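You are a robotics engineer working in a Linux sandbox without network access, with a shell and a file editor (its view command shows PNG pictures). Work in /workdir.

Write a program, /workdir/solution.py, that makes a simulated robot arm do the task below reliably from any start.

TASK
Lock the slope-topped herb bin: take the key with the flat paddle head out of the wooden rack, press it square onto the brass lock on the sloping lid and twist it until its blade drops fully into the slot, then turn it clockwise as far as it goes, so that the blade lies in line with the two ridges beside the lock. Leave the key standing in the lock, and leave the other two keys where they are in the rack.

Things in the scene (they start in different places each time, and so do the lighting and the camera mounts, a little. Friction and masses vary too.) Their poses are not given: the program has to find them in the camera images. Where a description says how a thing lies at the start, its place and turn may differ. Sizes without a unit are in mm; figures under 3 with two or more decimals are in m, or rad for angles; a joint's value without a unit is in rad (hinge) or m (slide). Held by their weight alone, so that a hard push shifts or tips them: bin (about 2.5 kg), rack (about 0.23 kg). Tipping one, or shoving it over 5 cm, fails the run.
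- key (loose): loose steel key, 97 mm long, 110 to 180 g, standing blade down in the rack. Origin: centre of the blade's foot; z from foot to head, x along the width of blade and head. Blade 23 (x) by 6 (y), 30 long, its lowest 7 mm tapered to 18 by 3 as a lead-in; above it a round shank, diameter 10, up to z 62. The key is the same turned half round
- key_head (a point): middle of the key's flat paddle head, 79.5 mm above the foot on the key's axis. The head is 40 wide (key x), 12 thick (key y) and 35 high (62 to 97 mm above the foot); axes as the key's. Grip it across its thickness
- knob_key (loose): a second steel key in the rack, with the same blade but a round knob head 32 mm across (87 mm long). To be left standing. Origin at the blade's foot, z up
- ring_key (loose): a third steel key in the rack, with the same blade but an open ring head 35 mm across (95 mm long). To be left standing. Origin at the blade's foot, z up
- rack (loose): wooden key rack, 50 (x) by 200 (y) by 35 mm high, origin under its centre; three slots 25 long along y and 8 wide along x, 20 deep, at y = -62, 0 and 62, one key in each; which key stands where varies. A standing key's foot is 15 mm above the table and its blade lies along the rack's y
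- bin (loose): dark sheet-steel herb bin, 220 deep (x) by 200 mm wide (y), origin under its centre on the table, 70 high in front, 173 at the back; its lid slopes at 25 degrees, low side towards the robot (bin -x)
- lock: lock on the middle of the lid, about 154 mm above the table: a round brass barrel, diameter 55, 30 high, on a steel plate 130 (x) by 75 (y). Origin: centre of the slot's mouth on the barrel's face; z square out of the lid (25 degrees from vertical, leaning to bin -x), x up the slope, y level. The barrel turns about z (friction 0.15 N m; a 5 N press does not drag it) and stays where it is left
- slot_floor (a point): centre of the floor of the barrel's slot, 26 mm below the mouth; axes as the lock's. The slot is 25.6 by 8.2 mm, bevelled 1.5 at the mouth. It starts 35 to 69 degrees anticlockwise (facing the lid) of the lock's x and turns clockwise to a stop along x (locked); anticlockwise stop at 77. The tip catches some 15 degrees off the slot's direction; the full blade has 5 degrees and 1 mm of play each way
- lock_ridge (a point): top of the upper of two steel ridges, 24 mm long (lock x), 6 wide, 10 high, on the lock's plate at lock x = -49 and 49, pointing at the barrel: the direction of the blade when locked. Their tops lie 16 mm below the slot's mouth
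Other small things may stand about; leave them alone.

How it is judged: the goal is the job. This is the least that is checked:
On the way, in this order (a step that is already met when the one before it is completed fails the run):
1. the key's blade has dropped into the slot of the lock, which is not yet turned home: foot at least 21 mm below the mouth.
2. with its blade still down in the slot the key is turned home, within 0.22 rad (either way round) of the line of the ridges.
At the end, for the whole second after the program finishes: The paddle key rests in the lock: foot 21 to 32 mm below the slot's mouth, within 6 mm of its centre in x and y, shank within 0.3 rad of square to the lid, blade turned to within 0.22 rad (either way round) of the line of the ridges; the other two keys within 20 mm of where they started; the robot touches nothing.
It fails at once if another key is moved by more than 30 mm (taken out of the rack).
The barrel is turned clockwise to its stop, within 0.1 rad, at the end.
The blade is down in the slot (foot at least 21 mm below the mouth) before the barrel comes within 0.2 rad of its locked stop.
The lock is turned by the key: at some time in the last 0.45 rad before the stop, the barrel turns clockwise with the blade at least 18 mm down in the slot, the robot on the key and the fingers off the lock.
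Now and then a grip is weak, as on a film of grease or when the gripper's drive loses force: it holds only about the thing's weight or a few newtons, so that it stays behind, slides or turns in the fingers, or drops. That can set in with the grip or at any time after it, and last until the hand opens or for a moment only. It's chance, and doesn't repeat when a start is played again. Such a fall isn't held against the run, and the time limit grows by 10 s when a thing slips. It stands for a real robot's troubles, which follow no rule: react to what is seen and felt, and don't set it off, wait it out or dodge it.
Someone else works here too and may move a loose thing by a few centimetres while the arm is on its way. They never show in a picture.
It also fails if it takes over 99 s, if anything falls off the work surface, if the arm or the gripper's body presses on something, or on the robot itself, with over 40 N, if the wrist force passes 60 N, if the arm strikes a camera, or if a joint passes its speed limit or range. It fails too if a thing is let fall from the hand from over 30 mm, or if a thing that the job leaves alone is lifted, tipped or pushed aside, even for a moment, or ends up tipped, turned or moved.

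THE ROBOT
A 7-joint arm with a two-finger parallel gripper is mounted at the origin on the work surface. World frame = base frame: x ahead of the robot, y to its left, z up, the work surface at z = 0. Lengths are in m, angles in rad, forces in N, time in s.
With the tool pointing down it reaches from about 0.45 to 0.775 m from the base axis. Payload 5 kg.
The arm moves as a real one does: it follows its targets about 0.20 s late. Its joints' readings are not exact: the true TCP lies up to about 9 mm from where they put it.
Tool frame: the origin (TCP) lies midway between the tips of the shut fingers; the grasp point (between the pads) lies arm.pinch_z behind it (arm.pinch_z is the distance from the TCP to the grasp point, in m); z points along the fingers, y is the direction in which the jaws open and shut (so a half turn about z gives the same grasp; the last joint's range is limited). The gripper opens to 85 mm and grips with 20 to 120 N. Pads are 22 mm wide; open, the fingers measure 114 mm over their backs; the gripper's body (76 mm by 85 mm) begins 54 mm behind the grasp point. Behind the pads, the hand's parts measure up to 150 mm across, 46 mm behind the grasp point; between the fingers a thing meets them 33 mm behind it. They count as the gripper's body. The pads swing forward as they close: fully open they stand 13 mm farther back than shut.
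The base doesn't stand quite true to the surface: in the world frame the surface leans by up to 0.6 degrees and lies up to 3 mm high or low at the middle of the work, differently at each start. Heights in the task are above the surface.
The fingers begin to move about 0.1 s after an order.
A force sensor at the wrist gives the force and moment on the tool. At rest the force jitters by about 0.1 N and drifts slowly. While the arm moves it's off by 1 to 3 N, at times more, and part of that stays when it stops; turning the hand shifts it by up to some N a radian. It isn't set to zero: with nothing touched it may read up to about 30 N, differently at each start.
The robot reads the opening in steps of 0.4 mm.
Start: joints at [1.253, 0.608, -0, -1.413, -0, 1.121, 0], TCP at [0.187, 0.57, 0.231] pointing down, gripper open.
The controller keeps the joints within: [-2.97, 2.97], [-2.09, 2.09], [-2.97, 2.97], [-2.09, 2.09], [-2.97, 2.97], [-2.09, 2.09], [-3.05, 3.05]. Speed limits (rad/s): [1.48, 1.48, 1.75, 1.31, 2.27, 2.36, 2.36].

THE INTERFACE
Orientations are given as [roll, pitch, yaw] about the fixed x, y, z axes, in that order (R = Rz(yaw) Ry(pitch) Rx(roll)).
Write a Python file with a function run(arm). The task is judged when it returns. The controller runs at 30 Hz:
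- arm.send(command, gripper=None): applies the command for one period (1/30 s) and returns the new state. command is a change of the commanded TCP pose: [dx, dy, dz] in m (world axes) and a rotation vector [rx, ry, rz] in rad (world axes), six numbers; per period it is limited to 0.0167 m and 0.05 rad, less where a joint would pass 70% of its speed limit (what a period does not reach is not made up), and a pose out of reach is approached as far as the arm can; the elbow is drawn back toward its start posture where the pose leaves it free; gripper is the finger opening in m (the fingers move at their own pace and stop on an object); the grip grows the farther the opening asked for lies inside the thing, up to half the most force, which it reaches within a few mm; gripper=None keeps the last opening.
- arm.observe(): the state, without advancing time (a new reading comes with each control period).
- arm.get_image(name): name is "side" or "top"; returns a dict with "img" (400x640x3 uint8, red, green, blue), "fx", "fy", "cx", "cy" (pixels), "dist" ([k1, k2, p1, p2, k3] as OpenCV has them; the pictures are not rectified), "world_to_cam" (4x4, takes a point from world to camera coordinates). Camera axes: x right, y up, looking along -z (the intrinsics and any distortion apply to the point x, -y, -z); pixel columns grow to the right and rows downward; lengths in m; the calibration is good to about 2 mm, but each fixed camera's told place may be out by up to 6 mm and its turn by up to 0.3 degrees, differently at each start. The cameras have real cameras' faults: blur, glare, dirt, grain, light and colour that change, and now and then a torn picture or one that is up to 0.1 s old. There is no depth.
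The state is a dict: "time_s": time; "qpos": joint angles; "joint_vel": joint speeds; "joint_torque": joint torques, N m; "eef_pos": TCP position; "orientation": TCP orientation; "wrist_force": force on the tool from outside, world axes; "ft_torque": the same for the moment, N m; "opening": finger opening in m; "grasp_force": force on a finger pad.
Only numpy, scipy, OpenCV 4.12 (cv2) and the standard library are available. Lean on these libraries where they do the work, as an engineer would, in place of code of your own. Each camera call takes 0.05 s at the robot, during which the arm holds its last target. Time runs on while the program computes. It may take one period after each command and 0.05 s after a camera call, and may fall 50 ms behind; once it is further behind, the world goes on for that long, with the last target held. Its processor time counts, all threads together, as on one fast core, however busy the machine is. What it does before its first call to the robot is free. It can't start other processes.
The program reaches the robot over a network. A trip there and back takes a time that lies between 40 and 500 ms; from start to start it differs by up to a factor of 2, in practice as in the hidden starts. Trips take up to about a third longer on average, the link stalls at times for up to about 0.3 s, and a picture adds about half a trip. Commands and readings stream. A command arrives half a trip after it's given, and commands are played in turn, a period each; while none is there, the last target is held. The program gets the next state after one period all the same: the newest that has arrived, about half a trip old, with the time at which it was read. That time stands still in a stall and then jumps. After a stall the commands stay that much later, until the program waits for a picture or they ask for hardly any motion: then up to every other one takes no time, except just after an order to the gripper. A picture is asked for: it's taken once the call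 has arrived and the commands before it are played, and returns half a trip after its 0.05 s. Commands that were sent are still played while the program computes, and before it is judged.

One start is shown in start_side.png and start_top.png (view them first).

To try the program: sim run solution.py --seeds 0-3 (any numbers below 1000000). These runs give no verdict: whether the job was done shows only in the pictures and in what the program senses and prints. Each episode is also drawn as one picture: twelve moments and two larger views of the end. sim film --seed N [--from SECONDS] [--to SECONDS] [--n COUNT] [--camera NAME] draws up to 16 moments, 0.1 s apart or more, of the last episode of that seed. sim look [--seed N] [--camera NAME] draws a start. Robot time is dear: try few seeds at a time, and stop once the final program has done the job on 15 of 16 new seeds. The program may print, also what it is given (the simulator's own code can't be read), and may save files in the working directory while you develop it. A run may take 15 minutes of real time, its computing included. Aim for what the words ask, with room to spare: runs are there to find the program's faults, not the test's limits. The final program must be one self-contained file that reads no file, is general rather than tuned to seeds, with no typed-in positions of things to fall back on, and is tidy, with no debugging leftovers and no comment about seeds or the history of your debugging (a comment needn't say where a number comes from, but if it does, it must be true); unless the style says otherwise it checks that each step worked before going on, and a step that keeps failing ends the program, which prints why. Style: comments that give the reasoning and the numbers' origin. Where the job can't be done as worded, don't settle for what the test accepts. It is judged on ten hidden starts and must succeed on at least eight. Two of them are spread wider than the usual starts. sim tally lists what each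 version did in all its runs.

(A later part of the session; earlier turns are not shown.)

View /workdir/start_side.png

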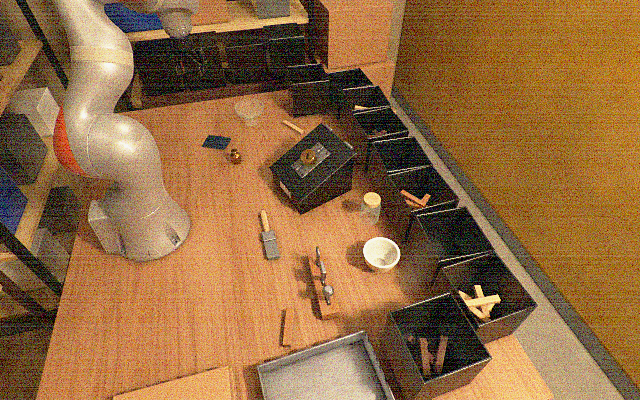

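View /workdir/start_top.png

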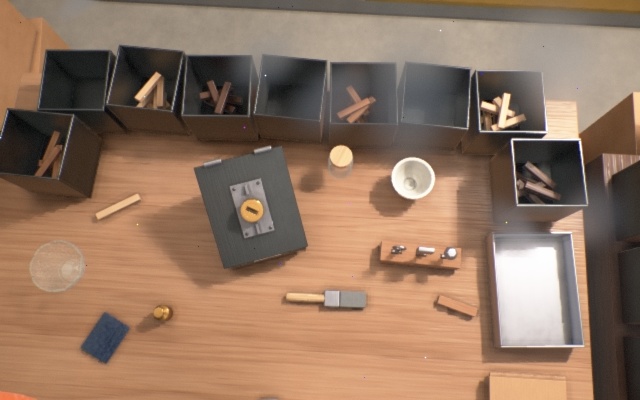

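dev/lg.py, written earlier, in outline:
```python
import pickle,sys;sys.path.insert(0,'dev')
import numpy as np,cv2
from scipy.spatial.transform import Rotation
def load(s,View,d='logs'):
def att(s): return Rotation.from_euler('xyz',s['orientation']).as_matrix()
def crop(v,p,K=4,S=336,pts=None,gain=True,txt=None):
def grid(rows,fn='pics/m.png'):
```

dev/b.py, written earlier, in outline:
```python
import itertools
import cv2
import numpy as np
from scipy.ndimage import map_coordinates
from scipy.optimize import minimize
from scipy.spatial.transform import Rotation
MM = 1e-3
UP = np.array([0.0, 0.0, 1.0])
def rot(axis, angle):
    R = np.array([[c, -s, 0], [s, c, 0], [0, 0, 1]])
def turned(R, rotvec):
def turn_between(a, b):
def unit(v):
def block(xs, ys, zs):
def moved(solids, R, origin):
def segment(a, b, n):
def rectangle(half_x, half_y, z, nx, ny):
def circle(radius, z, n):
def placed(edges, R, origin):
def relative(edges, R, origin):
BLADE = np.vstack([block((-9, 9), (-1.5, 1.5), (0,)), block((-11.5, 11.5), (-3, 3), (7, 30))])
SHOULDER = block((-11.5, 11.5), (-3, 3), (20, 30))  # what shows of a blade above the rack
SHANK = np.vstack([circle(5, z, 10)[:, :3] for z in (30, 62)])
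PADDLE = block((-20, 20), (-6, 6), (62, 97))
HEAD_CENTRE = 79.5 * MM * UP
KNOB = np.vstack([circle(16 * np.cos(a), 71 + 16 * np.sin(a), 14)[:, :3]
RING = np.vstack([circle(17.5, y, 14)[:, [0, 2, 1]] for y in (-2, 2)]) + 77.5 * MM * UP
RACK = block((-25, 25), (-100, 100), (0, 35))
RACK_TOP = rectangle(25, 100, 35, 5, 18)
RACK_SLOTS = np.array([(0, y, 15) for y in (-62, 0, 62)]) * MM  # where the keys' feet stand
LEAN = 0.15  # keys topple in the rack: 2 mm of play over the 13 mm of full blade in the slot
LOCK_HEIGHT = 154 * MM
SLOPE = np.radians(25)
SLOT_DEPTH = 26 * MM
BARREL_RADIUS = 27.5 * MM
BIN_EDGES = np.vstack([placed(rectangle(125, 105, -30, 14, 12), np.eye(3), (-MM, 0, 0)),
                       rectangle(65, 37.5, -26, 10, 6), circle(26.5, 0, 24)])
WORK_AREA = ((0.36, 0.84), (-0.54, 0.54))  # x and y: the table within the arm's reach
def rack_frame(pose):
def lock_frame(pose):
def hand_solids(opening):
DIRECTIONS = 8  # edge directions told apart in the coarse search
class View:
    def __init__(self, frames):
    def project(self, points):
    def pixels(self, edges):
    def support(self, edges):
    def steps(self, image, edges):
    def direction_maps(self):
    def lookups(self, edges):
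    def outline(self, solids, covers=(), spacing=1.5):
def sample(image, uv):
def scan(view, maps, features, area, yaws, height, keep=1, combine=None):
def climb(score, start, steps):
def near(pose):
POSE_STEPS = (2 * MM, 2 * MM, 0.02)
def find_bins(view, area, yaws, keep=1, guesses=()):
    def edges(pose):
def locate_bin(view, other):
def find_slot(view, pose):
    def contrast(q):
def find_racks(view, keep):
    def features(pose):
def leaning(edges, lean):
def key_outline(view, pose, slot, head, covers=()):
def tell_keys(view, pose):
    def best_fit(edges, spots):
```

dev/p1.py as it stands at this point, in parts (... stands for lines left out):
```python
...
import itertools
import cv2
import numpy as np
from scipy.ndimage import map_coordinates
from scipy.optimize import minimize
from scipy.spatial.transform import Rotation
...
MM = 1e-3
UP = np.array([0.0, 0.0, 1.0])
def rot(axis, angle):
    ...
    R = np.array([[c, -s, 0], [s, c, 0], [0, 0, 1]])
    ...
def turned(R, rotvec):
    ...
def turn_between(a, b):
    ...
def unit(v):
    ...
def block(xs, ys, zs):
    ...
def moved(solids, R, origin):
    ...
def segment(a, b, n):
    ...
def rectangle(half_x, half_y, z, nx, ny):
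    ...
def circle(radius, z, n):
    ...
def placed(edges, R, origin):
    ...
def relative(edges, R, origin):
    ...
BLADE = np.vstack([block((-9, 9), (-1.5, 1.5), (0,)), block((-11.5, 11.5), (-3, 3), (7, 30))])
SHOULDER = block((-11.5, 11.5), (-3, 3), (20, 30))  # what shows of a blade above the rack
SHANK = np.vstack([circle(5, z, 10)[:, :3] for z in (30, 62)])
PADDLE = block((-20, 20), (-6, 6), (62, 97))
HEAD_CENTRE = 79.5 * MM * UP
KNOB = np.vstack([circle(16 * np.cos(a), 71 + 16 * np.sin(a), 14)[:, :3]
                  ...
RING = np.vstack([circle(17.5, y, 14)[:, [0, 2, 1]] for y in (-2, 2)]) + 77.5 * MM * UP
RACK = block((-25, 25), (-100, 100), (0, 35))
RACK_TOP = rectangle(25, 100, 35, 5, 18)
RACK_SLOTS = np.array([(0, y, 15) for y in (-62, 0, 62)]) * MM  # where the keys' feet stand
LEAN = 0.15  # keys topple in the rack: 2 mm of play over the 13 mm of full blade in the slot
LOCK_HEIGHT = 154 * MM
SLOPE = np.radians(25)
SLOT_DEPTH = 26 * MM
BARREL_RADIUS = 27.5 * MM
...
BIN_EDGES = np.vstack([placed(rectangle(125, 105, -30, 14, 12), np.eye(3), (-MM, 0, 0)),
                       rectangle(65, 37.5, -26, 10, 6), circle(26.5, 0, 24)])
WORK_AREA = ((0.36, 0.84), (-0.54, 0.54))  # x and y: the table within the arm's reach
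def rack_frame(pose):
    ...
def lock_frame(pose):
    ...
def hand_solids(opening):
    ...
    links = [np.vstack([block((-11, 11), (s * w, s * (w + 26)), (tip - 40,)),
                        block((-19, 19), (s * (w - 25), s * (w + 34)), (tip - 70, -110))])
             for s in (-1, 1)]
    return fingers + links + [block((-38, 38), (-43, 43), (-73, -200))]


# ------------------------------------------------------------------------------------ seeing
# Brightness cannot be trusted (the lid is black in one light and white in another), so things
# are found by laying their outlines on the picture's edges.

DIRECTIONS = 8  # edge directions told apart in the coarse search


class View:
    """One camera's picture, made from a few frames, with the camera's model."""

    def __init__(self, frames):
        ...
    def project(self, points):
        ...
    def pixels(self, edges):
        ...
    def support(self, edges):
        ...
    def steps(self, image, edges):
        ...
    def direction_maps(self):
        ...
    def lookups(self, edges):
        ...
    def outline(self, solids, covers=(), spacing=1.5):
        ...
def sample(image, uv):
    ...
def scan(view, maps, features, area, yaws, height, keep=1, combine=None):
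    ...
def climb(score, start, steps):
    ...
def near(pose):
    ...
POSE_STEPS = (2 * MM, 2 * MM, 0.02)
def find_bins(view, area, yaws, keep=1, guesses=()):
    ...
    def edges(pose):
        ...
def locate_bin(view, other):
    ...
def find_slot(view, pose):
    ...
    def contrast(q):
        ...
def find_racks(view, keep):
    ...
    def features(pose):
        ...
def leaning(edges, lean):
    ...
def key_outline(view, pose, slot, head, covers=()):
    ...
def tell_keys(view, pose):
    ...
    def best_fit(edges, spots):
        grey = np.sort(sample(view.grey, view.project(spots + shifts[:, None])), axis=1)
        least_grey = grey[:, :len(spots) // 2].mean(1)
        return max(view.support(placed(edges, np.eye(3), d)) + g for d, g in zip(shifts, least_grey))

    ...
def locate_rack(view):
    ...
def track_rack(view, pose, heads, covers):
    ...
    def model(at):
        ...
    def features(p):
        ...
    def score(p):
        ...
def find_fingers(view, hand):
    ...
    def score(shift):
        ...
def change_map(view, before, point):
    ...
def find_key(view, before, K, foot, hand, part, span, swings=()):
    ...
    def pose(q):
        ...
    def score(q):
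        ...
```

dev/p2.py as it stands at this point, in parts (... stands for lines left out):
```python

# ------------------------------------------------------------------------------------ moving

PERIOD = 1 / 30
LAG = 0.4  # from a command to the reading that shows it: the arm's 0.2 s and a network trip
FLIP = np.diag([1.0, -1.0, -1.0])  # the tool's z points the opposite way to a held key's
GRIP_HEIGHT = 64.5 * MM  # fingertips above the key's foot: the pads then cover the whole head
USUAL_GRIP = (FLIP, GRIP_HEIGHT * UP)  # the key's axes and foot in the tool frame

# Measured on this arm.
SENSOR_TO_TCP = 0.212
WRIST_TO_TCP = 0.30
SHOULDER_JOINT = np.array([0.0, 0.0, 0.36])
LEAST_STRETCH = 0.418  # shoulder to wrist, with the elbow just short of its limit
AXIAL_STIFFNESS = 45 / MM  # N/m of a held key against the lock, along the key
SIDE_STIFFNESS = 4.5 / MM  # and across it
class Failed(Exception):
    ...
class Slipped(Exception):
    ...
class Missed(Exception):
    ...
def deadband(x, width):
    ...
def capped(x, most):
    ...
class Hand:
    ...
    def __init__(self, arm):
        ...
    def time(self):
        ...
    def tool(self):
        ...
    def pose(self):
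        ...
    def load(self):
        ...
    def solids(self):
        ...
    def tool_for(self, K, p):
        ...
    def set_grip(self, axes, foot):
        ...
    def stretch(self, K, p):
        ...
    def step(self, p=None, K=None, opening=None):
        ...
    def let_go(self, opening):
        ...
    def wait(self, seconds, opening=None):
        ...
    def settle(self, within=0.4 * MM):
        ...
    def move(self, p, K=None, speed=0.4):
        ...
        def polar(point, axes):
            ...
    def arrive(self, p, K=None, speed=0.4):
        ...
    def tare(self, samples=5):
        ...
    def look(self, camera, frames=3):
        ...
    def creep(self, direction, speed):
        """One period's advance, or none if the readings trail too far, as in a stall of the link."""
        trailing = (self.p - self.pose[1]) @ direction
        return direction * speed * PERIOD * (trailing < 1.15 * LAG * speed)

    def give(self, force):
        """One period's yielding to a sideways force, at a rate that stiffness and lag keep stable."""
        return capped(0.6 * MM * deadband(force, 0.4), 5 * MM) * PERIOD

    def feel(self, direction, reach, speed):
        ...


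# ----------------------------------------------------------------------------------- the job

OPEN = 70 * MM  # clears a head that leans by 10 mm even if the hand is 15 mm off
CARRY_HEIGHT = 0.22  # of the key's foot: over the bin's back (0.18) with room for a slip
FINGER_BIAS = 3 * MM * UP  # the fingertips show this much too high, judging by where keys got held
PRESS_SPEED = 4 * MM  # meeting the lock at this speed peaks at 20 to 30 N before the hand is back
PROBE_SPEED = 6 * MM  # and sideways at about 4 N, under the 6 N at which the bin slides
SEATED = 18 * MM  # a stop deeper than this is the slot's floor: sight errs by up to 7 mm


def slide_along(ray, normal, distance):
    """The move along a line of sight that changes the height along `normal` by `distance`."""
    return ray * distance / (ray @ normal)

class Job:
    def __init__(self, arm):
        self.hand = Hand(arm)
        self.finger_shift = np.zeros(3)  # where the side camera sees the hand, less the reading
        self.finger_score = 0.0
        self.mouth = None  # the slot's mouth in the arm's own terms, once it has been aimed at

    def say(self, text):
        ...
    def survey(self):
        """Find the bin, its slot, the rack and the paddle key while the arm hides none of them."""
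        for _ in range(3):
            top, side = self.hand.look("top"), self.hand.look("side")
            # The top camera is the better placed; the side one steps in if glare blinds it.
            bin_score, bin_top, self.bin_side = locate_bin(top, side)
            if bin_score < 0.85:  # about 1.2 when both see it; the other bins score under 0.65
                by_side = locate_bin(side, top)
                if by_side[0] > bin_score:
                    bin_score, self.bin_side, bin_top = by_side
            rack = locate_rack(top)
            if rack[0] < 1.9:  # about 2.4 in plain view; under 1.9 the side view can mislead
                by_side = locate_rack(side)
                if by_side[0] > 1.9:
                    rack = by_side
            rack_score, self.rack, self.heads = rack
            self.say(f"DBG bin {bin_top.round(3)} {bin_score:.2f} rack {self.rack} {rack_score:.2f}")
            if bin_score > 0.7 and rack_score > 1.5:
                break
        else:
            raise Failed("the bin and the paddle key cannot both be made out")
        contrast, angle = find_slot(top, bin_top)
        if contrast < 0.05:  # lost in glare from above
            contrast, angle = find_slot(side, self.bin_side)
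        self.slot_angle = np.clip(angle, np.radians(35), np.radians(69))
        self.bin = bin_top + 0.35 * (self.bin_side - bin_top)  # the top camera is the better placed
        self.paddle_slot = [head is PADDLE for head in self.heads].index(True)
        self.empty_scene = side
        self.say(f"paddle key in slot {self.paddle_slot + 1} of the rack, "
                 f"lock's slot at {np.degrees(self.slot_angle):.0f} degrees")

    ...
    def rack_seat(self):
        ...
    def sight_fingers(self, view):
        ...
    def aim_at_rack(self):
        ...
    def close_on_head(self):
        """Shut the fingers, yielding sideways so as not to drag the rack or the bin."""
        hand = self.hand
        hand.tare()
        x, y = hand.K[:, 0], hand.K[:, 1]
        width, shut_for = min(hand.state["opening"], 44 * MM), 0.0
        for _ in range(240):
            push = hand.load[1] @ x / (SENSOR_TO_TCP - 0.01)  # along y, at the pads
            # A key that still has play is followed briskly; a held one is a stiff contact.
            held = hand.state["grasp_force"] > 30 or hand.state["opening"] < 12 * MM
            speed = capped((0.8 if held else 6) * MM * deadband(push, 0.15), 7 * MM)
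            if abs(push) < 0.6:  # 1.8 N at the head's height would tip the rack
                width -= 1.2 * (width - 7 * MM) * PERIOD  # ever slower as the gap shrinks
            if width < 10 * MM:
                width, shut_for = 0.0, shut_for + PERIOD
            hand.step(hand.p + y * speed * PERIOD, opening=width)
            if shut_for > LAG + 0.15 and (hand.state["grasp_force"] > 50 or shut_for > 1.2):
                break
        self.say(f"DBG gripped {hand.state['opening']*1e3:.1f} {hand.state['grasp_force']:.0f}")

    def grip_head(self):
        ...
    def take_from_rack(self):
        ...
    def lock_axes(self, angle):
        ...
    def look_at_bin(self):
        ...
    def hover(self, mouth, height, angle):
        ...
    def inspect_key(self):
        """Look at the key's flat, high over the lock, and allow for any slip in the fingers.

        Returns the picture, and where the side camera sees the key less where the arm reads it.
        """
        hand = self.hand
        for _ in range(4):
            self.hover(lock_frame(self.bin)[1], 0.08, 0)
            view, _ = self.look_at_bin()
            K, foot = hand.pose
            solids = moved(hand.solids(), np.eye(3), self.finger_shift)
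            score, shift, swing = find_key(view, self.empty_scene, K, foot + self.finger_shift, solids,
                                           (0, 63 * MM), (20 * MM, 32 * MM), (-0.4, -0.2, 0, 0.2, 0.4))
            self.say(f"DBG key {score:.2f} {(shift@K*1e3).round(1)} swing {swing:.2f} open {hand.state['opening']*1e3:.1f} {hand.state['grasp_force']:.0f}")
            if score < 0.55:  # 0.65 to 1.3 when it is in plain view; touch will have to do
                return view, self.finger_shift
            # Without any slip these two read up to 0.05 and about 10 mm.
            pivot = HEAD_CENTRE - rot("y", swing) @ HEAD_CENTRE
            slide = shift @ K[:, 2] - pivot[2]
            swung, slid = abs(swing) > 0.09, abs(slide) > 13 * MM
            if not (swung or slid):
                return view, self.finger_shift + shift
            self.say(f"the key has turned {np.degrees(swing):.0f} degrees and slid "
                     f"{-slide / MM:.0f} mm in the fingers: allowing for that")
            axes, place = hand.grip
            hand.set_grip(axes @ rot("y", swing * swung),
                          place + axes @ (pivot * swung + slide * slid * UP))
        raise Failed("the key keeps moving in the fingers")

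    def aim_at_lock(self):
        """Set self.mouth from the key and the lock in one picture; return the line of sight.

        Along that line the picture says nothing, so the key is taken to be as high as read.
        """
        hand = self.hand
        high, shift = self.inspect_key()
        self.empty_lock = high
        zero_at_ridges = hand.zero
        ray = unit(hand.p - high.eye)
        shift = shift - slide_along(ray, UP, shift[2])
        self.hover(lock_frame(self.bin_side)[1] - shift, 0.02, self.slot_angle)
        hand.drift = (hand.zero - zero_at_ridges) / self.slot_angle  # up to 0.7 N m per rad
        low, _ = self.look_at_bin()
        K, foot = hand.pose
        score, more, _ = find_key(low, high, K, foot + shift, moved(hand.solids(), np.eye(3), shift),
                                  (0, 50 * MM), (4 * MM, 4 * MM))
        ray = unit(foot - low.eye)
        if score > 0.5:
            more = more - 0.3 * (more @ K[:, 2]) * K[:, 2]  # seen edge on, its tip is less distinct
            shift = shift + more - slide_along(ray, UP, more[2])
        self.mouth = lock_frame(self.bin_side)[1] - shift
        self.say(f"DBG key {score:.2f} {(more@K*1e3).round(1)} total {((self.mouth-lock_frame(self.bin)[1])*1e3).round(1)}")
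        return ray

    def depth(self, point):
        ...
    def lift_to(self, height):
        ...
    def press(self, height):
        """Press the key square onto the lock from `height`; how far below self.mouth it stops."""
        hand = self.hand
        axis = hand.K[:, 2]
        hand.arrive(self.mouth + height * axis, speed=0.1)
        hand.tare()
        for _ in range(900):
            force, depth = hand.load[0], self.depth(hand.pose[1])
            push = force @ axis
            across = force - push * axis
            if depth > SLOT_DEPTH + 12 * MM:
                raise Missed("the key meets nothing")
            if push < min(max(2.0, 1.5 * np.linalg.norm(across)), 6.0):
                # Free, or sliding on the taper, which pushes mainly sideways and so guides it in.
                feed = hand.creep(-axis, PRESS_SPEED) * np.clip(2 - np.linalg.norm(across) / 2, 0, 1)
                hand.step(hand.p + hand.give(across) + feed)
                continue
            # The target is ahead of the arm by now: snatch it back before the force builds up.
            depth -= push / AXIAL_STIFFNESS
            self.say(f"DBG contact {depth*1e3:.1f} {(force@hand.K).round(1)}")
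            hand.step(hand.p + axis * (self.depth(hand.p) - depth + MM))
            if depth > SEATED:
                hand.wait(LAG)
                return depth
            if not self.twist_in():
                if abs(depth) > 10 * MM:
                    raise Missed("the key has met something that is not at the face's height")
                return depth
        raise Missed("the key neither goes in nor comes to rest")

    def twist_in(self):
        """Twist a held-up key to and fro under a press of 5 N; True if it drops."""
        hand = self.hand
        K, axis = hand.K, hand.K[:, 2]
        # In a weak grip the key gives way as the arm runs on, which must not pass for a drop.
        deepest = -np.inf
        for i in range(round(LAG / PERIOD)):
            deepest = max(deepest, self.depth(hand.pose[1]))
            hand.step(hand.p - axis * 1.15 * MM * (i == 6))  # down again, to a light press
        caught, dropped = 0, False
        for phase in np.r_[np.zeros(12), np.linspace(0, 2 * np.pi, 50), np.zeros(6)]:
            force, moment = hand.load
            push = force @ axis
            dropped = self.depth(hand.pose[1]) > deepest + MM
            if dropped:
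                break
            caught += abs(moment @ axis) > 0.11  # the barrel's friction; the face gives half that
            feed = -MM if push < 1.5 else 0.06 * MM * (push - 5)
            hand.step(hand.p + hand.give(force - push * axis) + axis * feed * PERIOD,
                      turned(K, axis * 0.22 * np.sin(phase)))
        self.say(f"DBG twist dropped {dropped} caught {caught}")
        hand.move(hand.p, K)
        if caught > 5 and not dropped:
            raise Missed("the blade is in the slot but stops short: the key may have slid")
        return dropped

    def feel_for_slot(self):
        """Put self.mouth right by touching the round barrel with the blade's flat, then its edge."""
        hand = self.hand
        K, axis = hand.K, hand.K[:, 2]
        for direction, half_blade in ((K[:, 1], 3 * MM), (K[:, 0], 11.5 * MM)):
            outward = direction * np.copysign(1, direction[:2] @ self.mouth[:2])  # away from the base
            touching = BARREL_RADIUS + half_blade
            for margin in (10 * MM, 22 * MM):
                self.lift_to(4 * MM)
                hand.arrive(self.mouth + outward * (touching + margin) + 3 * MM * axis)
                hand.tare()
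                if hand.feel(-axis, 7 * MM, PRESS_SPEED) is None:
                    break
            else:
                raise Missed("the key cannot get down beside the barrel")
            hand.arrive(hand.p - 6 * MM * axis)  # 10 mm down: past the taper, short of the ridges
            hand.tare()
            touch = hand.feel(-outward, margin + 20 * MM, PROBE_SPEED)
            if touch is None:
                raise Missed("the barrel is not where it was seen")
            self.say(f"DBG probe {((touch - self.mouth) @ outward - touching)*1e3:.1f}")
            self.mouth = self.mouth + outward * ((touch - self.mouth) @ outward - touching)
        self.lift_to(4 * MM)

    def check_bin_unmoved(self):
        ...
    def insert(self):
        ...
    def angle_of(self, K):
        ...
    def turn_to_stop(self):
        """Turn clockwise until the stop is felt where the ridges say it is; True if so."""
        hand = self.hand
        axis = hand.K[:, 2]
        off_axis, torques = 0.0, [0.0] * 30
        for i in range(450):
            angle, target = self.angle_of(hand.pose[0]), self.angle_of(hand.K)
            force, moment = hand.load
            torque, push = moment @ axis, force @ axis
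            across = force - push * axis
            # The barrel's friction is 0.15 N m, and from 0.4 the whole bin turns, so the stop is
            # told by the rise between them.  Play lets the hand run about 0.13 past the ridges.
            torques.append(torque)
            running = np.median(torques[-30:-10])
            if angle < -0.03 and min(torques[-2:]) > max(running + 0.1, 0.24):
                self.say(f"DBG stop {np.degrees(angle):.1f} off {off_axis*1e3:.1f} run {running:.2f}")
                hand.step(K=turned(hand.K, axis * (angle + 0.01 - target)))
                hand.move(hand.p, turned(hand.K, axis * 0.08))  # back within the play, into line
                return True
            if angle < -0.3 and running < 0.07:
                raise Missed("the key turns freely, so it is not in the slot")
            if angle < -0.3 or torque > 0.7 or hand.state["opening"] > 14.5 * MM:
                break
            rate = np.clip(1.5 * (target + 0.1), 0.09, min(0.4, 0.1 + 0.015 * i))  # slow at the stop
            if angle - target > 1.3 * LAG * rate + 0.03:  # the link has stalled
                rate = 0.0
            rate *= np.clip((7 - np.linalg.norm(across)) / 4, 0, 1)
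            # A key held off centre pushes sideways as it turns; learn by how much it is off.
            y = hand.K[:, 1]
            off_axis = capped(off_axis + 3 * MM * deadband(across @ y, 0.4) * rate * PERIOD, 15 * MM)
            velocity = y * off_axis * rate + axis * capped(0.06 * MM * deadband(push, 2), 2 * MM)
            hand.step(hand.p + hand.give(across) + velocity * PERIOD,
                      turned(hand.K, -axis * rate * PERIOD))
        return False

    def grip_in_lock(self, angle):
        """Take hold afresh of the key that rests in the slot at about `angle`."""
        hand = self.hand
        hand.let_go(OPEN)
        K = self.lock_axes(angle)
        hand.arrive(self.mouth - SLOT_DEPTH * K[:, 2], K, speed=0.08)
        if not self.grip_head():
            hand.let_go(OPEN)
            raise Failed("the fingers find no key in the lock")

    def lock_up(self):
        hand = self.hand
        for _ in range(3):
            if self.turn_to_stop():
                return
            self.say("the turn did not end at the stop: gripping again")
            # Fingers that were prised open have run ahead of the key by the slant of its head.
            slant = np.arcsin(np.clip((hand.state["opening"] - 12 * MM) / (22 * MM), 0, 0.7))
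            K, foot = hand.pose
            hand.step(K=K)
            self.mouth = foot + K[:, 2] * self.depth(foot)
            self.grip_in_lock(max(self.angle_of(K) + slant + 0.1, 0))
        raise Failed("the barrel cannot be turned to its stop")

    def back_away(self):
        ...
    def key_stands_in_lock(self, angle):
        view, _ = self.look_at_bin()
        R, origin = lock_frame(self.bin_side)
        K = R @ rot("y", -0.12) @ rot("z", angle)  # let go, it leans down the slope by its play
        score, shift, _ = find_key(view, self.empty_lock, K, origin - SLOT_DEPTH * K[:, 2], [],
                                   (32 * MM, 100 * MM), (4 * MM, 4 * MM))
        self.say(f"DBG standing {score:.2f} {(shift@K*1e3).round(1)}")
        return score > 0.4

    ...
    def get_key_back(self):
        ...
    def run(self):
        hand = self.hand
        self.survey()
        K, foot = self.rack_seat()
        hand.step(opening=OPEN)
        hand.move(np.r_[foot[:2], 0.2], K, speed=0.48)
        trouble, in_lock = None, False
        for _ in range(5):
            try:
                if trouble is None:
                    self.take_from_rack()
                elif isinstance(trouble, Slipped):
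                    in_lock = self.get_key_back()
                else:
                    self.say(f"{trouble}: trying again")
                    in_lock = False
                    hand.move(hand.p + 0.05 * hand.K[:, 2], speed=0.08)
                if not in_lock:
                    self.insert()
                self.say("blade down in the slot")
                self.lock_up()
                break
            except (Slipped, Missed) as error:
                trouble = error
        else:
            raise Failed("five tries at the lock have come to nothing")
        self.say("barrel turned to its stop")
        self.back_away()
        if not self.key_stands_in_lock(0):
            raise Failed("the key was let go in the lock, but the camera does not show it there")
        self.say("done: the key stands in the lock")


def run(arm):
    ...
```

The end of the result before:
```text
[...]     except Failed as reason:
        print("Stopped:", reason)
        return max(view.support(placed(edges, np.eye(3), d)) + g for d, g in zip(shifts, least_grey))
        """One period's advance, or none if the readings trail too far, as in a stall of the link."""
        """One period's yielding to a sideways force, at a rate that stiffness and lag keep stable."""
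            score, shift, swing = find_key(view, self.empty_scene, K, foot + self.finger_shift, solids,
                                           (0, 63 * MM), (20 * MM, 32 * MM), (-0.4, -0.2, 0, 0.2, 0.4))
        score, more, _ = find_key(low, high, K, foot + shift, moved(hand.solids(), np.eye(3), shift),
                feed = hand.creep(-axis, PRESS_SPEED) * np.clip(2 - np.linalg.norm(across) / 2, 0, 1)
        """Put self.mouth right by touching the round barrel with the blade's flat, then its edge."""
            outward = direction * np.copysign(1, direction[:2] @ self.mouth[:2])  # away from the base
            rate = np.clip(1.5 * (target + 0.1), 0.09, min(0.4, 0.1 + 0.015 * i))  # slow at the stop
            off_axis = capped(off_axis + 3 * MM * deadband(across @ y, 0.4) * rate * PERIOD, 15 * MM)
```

```bash
cd /workdir; cat > dev/t18.py <<'E'
from lg import *;from b import *
log,pics=pickle.load(open('logs/27.pk','rb'))
for x in log: x['tag']=''
curves(27,45,64,'pics/m2.png')
log,P=load(27,View);v=P[-1][2];b=find_bins(P[0][2],WORK_AREA,np.radians(np.arange(-60,61,4)),4)[0][1];b=find_bins(v,*near(b))[0][1];R,o=lock_frame(b);K=R@rot('y',-.12)
grid([[crop(v,o+.03*K[:,2],9,486,v.outline(moved([SHANK,PADDLE],K,o-.026*K[:,2]),[],1)),crop(v,o+.03*K[:,2],9,486)]])
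print(min(x['qpos'][3] for x in log),min(x['qpos'][5] for x in log))
E
python3 dev/t18.py; ls pics | grep _27
```

View /workdir/pics/m2.png

View /workdir/pics/m.png

```text
-2.068415929628403 0.4066195771419167
film_45_27.png
```

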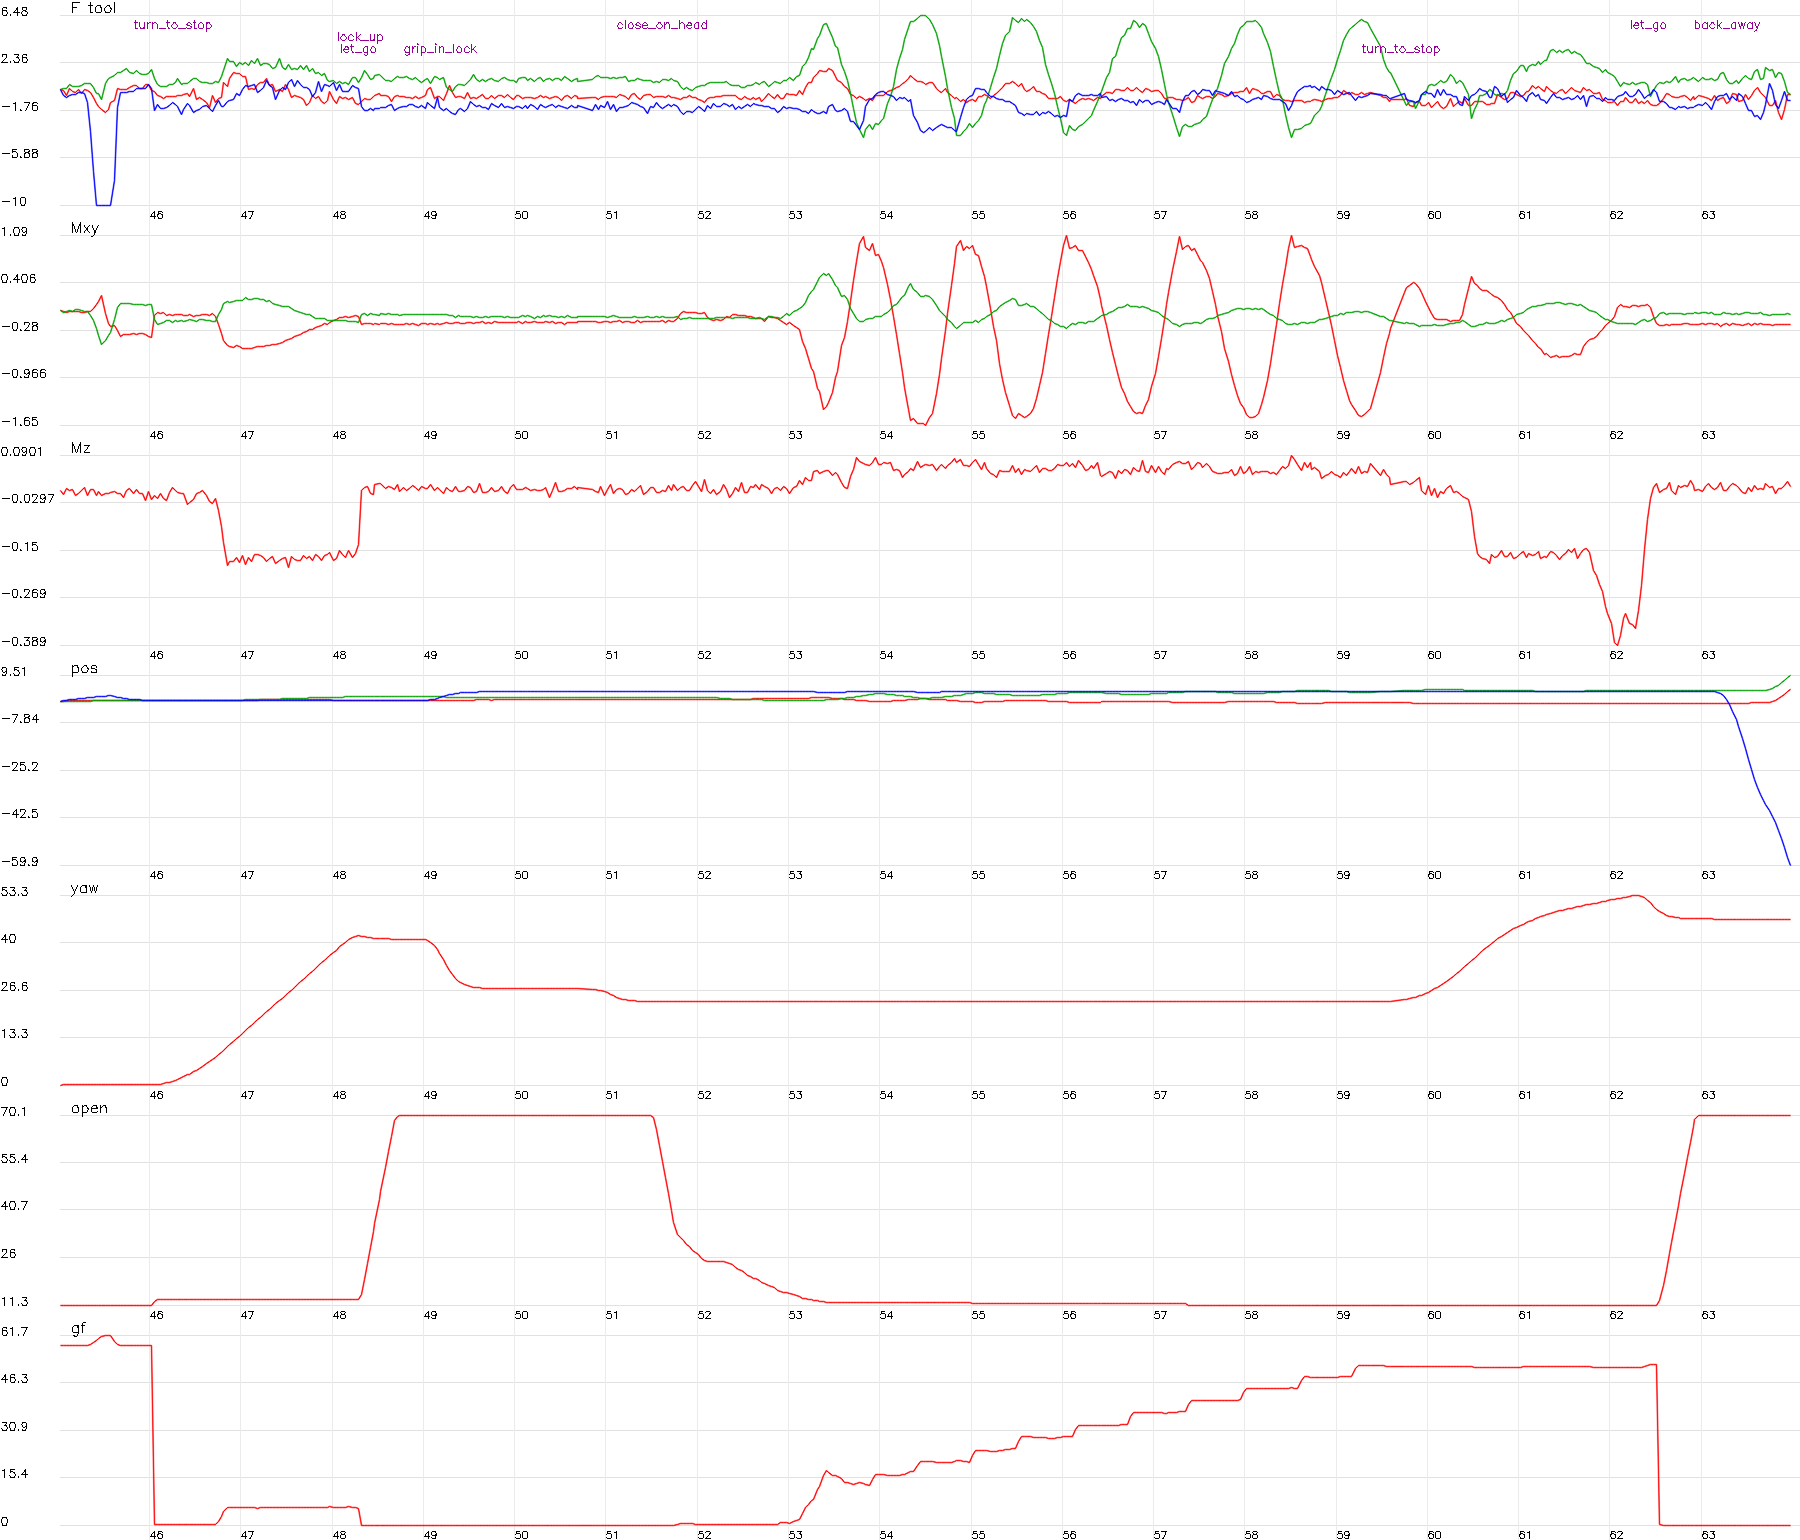

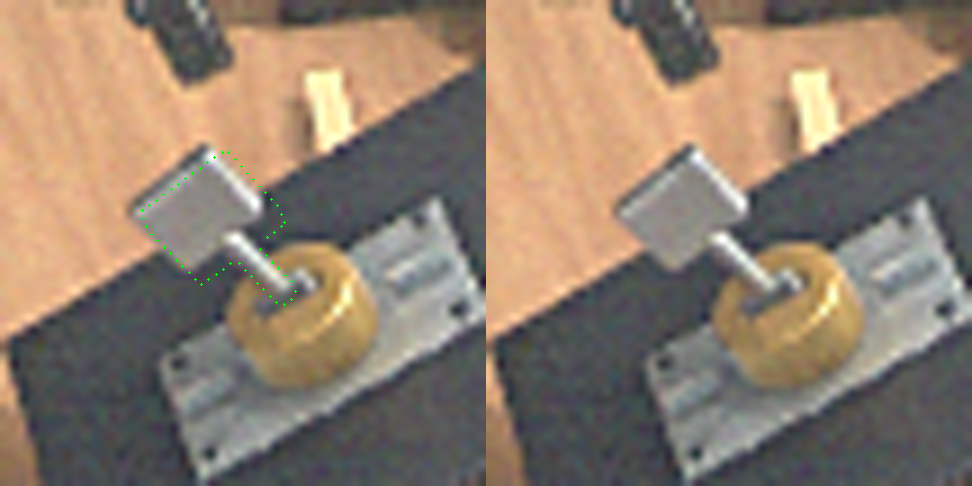

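```bash
cd /workdir; python3 - <<'E'
def rep(s,a,b):
    assert s.count(a)==1,a
    return s.replace(a,b)
s=open('dev/p1.py').read()
s=rep(s,'''        return max(view.support(placed(edges, np.eye(3), d)) + g for d, g in zip(shifts, least_grey))
''','''        return (least_grey + [view.support(placed(edges, np.eye(3), d)) for d in shifts]).max()
''')
s=rep(s,'''# Brightness cannot be trusted (the lid is black in one light and white in another), so things
# are found by laying their outlines on the picture's edges.
''','''# Brightness cannot be trusted (the lid is black in one light and white in another), so things
# are found by laying their outlines on the picture's edges.  The scores quoted further down are
# those seen in trial pictures.
''')
open('dev/p1.py','w').write(s)
s=open('dev/p2.py').read()
s=rep(s,'''held = hand.state["grasp_force"] > 30 or hand.state["opening"] < 12 * MM
            speed = capped((0.8 if held else 6)''','''held = hand.state["grasp_force"] > 5 or hand.state["opening"] < 12.5 * MM
            speed = capped((0.6 if held else 6)''')
s=rep(s,"if abs(push) < 0.6:  # 1.8 N","if abs(push) < (1.2 if held else 0.6):  # 1.8 N")
s=rep(s,"            hand.step(K=K)\n","            hand.move(hand.p, K)\n")
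s=rep(s,"if angle < -0.03 and min(torques[-2:]) > max(running + 0.1, 0.24):","if angle < 0 and min(torques[-2:]) > np.clip(running + 0.1, 0.24, 0.33):")
s=rep(s,'''                hand.step(K=turned(hand.K, axis * (angle + 0.01 - target)))
''','''                hand.step(K=turned(hand.K, axis * min(angle - target, 0.05)))
''')
s=rep(s,'''            raise Failed("the fingers find no key in the lock")
''','''            raise Failed("the fingers find no key in the lock")
        # It may have stuck part way down when it was let go: feel the floor again.
        self.mouth = hand.p + SLOT_DEPTH * K[:, 2]
        self.press(2 * MM - SLOT_DEPTH)
''')
s=rep(s,'''"""One period's advance, or none if the readings trail too far, as in a stall of the link."""''','''"""One period's advance, or none if the readings trail too far, as in a stall."""''')
s=rep(s,'''"""One period's yielding to a sideways force, at a rate that stiffness and lag keep stable."""''','''"""One period's yielding to a sideways force, slow enough to be stable despite the lag."""''')
s=rep(s,'''            score, shift, swing = find_key(view, self.empty_scene, K, foot + self.finger_shift, solids,
                                           (0, 63 * MM), (20 * MM, 32 * MM), (-0.4, -0.2, 0, 0.2, 0.4))
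''','''            score, shift, swing = find_key(
                view, self.empty_scene, K, foot + self.finger_shift, solids, part=(0, 63 * MM),
                span=(20 * MM, 32 * MM), swings=(-0.4, -0.2, 0, 0.2, 0.4))
''')
s=rep(s,'''        score, more, _ = find_key(low, high, K, foot + shift, moved(hand.solids(), np.eye(3), shift),
                                  (0, 50 * MM), (4 * MM, 4 * MM))
''','''        # A key held off centre has moved with the turn, so look again at the slot's angle.
        solids = moved(hand.solids(), np.eye(3), shift)
        score, more, _ = find_key(low, high, K, foot + shift, solids,
                                  part=(0, 50 * MM), span=(4 * MM, 4 * MM))
''')
s=rep(s,'''                feed = hand.creep(-axis, PRESS_SPEED) * np.clip(2 - np.linalg.norm(across) / 2, 0, 1)
                hand.step(hand.p + hand.give(across) + feed)
''','''                ease = np.clip(2 - np.linalg.norm(across) / 2, 0, 1)
                hand.step(hand.p + hand.give(across) + ease * hand.creep(-axis, PRESS_SPEED))
''')
s=rep(s,'''"""Put self.mouth right by touching the round barrel with the blade's flat, then its edge."""''','''"""Put self.mouth right by touching the barrel with the blade's flat, then its edge."""''')
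s=rep(s,'''            outward = direction * np.copysign(1, direction[:2] @ self.mouth[:2])  # away from the base
''','''            # On the side away from the base, where the elbow has room.
            outward = direction * np.copysign(1, direction[:2] @ self.mouth[:2])
''')
s=rep(s,'''            rate = np.clip(1.5 * (target + 0.1), 0.09, min(0.4, 0.1 + 0.015 * i))  # slow at the stop
''','''            # Gently at first and towards the stop, and not while pushing sideways.
            rate = np.clip(1.5 * (target + 0.1), 0.09, min(0.4, 0.1 + 0.015 * i))
''')
s=rep(s,'''            off_axis = capped(off_axis + 3 * MM * deadband(across @ y, 0.4) * rate * PERIOD, 15 * MM)
''','''            off_axis += 3 * MM * deadband(across @ y, 0.4) * rate * PERIOD
''')
s=rep(s,'''        score, shift, _ = find_key(view, self.empty_lock, K, origin - SLOT_DEPTH * K[:, 2], [],
                                   (32 * MM, 100 * MM), (4 * MM, 4 * MM))
        self.say(f"DBG standing {score:.2f} {(shift@K*1e3).round(1)}")
''','''        score, _, _ = find_key(view, self.empty_lock, K, origin - SLOT_DEPTH * K[:, 2], [],
                               part=(32 * MM, 100 * MM), span=(4 * MM, 4 * MM))
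        self.say(f"DBG standing {score:.2f}")
''')
s=rep(s,'''            if angle < 0 and min(torques[-2:]) > np.clip(running + 0.1, 0.24, 0.33):
''','''            if angle < 0 and min(torques[-2:]) > np.clip(running + 0.1, 0.24, 0.33):
                self.say(f"stop felt with the hand {-np.degrees(angle):.0f} deg past the ridges")
''')
s=rep(s,'''        self.say("barrel turned to its stop")\n''','')
s=rep(s,'''        self.finger_shift = np.zeros(3)  # where the side camera sees the hand, less the reading
        self.finger_score = 0.0
        self.mouth = None  # the slot's mouth in the arm's own terms, once it has been aimed at
''','''        self.bin = self.bin_side = None  # its pose by both cameras, and by the side one alone
        self.rack = self.heads = self.paddle_slot = self.slot_angle = None
        self.empty_scene = self.empty_lock = None  # side pictures to compare later ones with
        self.finger_shift = np.zeros(3)  # where the side camera sees the hand, less the reading
        self.finger_score = 0.0
        self.mouth = None  # the slot's mouth in the arm's own terms, once it has been aimed at
''')
s=rep(s,"# a stop deeper than this is the slot's floor: sight errs by up to 7 mm","# a stop deeper than this is the slot's floor: sight has erred by up to 7 mm")
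s=rep(s,"the pads then cover the whole head","the pads cover nearly all the head")
s=rep(s,"# about 1.2 when both see it; the other bins score under 0.65","# about 1.2 when both see it, and 0.6 for other bins")
s=rep(s,"# meeting the lock at this speed peaks at 20 to 30 N before the hand is back","# meeting the lock at this speed peaks at under 30 N before the hand is back")
s=rep(s,'''        for _ in range(5):
            try:''','''        for _ in range(5):  # each round starts by mending what went wrong in the one before
            try:''')
open('dev/p2.py','w').write(s)
E
cat dev/p1.py dev/p2.py > dev/b.py; grep -v 'say(f"DBG' dev/b.py > solution.py; grep -n DBG solution.py; awk 'length>100' solution.py; python3 -m py_compile solution.py; python3 -m pyflakes solution.py 2>&1 | head; wc -l solution.py
sim run solution.py --seeds 100-107 | tee dev/f1.txt | sed 's/peaks (forces.*limit)://'
```

```text
1178 solution.py
seed 100: ran (46.01 s, 1.34 s of it while the program computed)
   {'wrist_N': 19.08, 'joint_speed': 0.38}
  printed:
      1.3 s  paddle key in slot 2 of the rack, lock's slot at 63 degrees
     16.0 s  key taken from the rack
     36.2 s  blade down in the slot
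     41.2 s  stop felt with the hand 7 deg past the ridges
     44.6 s  done: the key stands in the lock
seed 101: ran (46.07 s, 1.34 s of it while the program computed)
   {'wrist_N': 27.82, 'joint_speed': 0.36}
  printed:
      1.3 s  paddle key in slot 1 of the rack, lock's slot at 48 degrees
     16.6 s  key taken from the rack
     37.0 s  blade down in the slot
     41.5 s  stop felt with the hand 8 deg past the ridges
     44.6 s  done: the key stands in the lock
seed 102: ran (54.38 s, 1.48 s of it while the program computed)
   {'wrist_N': 25.37, 'joint_speed': 0.44}; upsets: ['bin was moved 26 mm at 30.9 s']
  printed:
      1.7 s  paddle key in slot 1 of the rack, lock's slot at 42 degrees
     24.5 s  key taken from the rack
     45.1 s  blade down in the slot
     49.5 s  stop felt with the hand 8 deg past the ridges
     52.9 s  done: the key stands in the lock
seed 103: ran (68.21 s, 1.83 s of it while the program computed)
   {'wrist_N': 20.03, 'joint_speed': 0.49}; upsets: ['bin was moved 18 mm at 20.7 s']
  printed:
      1.3 s  paddle key in slot 2 of the rack, lock's slot at 64 degrees
     15.8 s  key taken from the rack
     31.2 s  the key stands on the face: aiming again
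     36.7 s  the key stands on the face: feeling for the barrel
     58.5 s  blade down in the slot
     63.6 s  stop felt with the hand 7 deg past the ridges
     66.8 s  done: the key stands in the lock
seed 104: ran (43.69 s, 1.55 s of it while the program computed)
   {'wrist_N': 21.89, 'joint_speed': 0.43}
  printed:
      1.2 s  paddle key in slot 2 of the rack, lock's slot at 47 degrees
     15.7 s  key taken from the rack
     34.8 s  blade down in the slot
     39.2 s  stop felt with the hand 7 deg past the ridges
     42.3 s  done: the key stands in the lock
seed 105: ran (64.42 s, 1.94 s of it while the program computed)
   {'wrist_N': 24.28, 'joint_speed': 0.57}; upsets: ['bin was moved 29 mm at 32.9 s']
  printed:
      1.7 s  paddle key in slot 1 of the rack, lock's slot at 37 degrees
     16.3 s  key taken from the rack
     35.8 s  the key has met something that is not at the face's height: trying again
     55.8 s  blade down in the slot
     59.6 s  stop felt with the hand 7 deg past the ridges
     63.0 s  done: the key stands in the lock
seed 106: ran (48.39 s, 1.55 s of it while the program computed)
   {'wrist_N': 19.13, 'joint_speed': 0.37}
  printed:
      1.9 s  paddle key in slot 3 of the rack, lock's slot at 59 degrees
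     17.2 s  key taken from the rack
     38.5 s  blade down in the slot
     43.5 s  stop felt with the hand 8 deg past the ridges
     46.9 s  done: the key stands in the lock
seed 107: ran (46.68 s, 1.77 s of it while the program computed)
   {'wrist_N': 22.95, 'joint_speed': 0.46}
  printed:
      1.6 s  paddle key in slot 1 of the rack, lock's slot at 40 degrees
     17.6 s  key taken from the rack
     38.0 s  blade down in the slot
     41.9 s  stop felt with the hand 7 deg past the ridges
     45.2 s  done: the key stands in the lock
seed 100 drawn, picture: /workdir/pics/film_53_100.png
seed 101 drawn, picture: /workdir/pics/film_53_101.png
seed 102 drawn, picture: /workdir/pics/film_53_102.png
seed 103 drawn, picture: /workdir/pics/film_53_103.png
seed 104 drawn, picture: /workdir/pics/film_53_104.png
seed 105 drawn, picture: /workdir/pics/film_53_105.png
seed 106 drawn, picture: /workdir/pics/film_53_106.png
seed 107 drawn, picture: /workdir/pics/film_53_107.png
8 run
```

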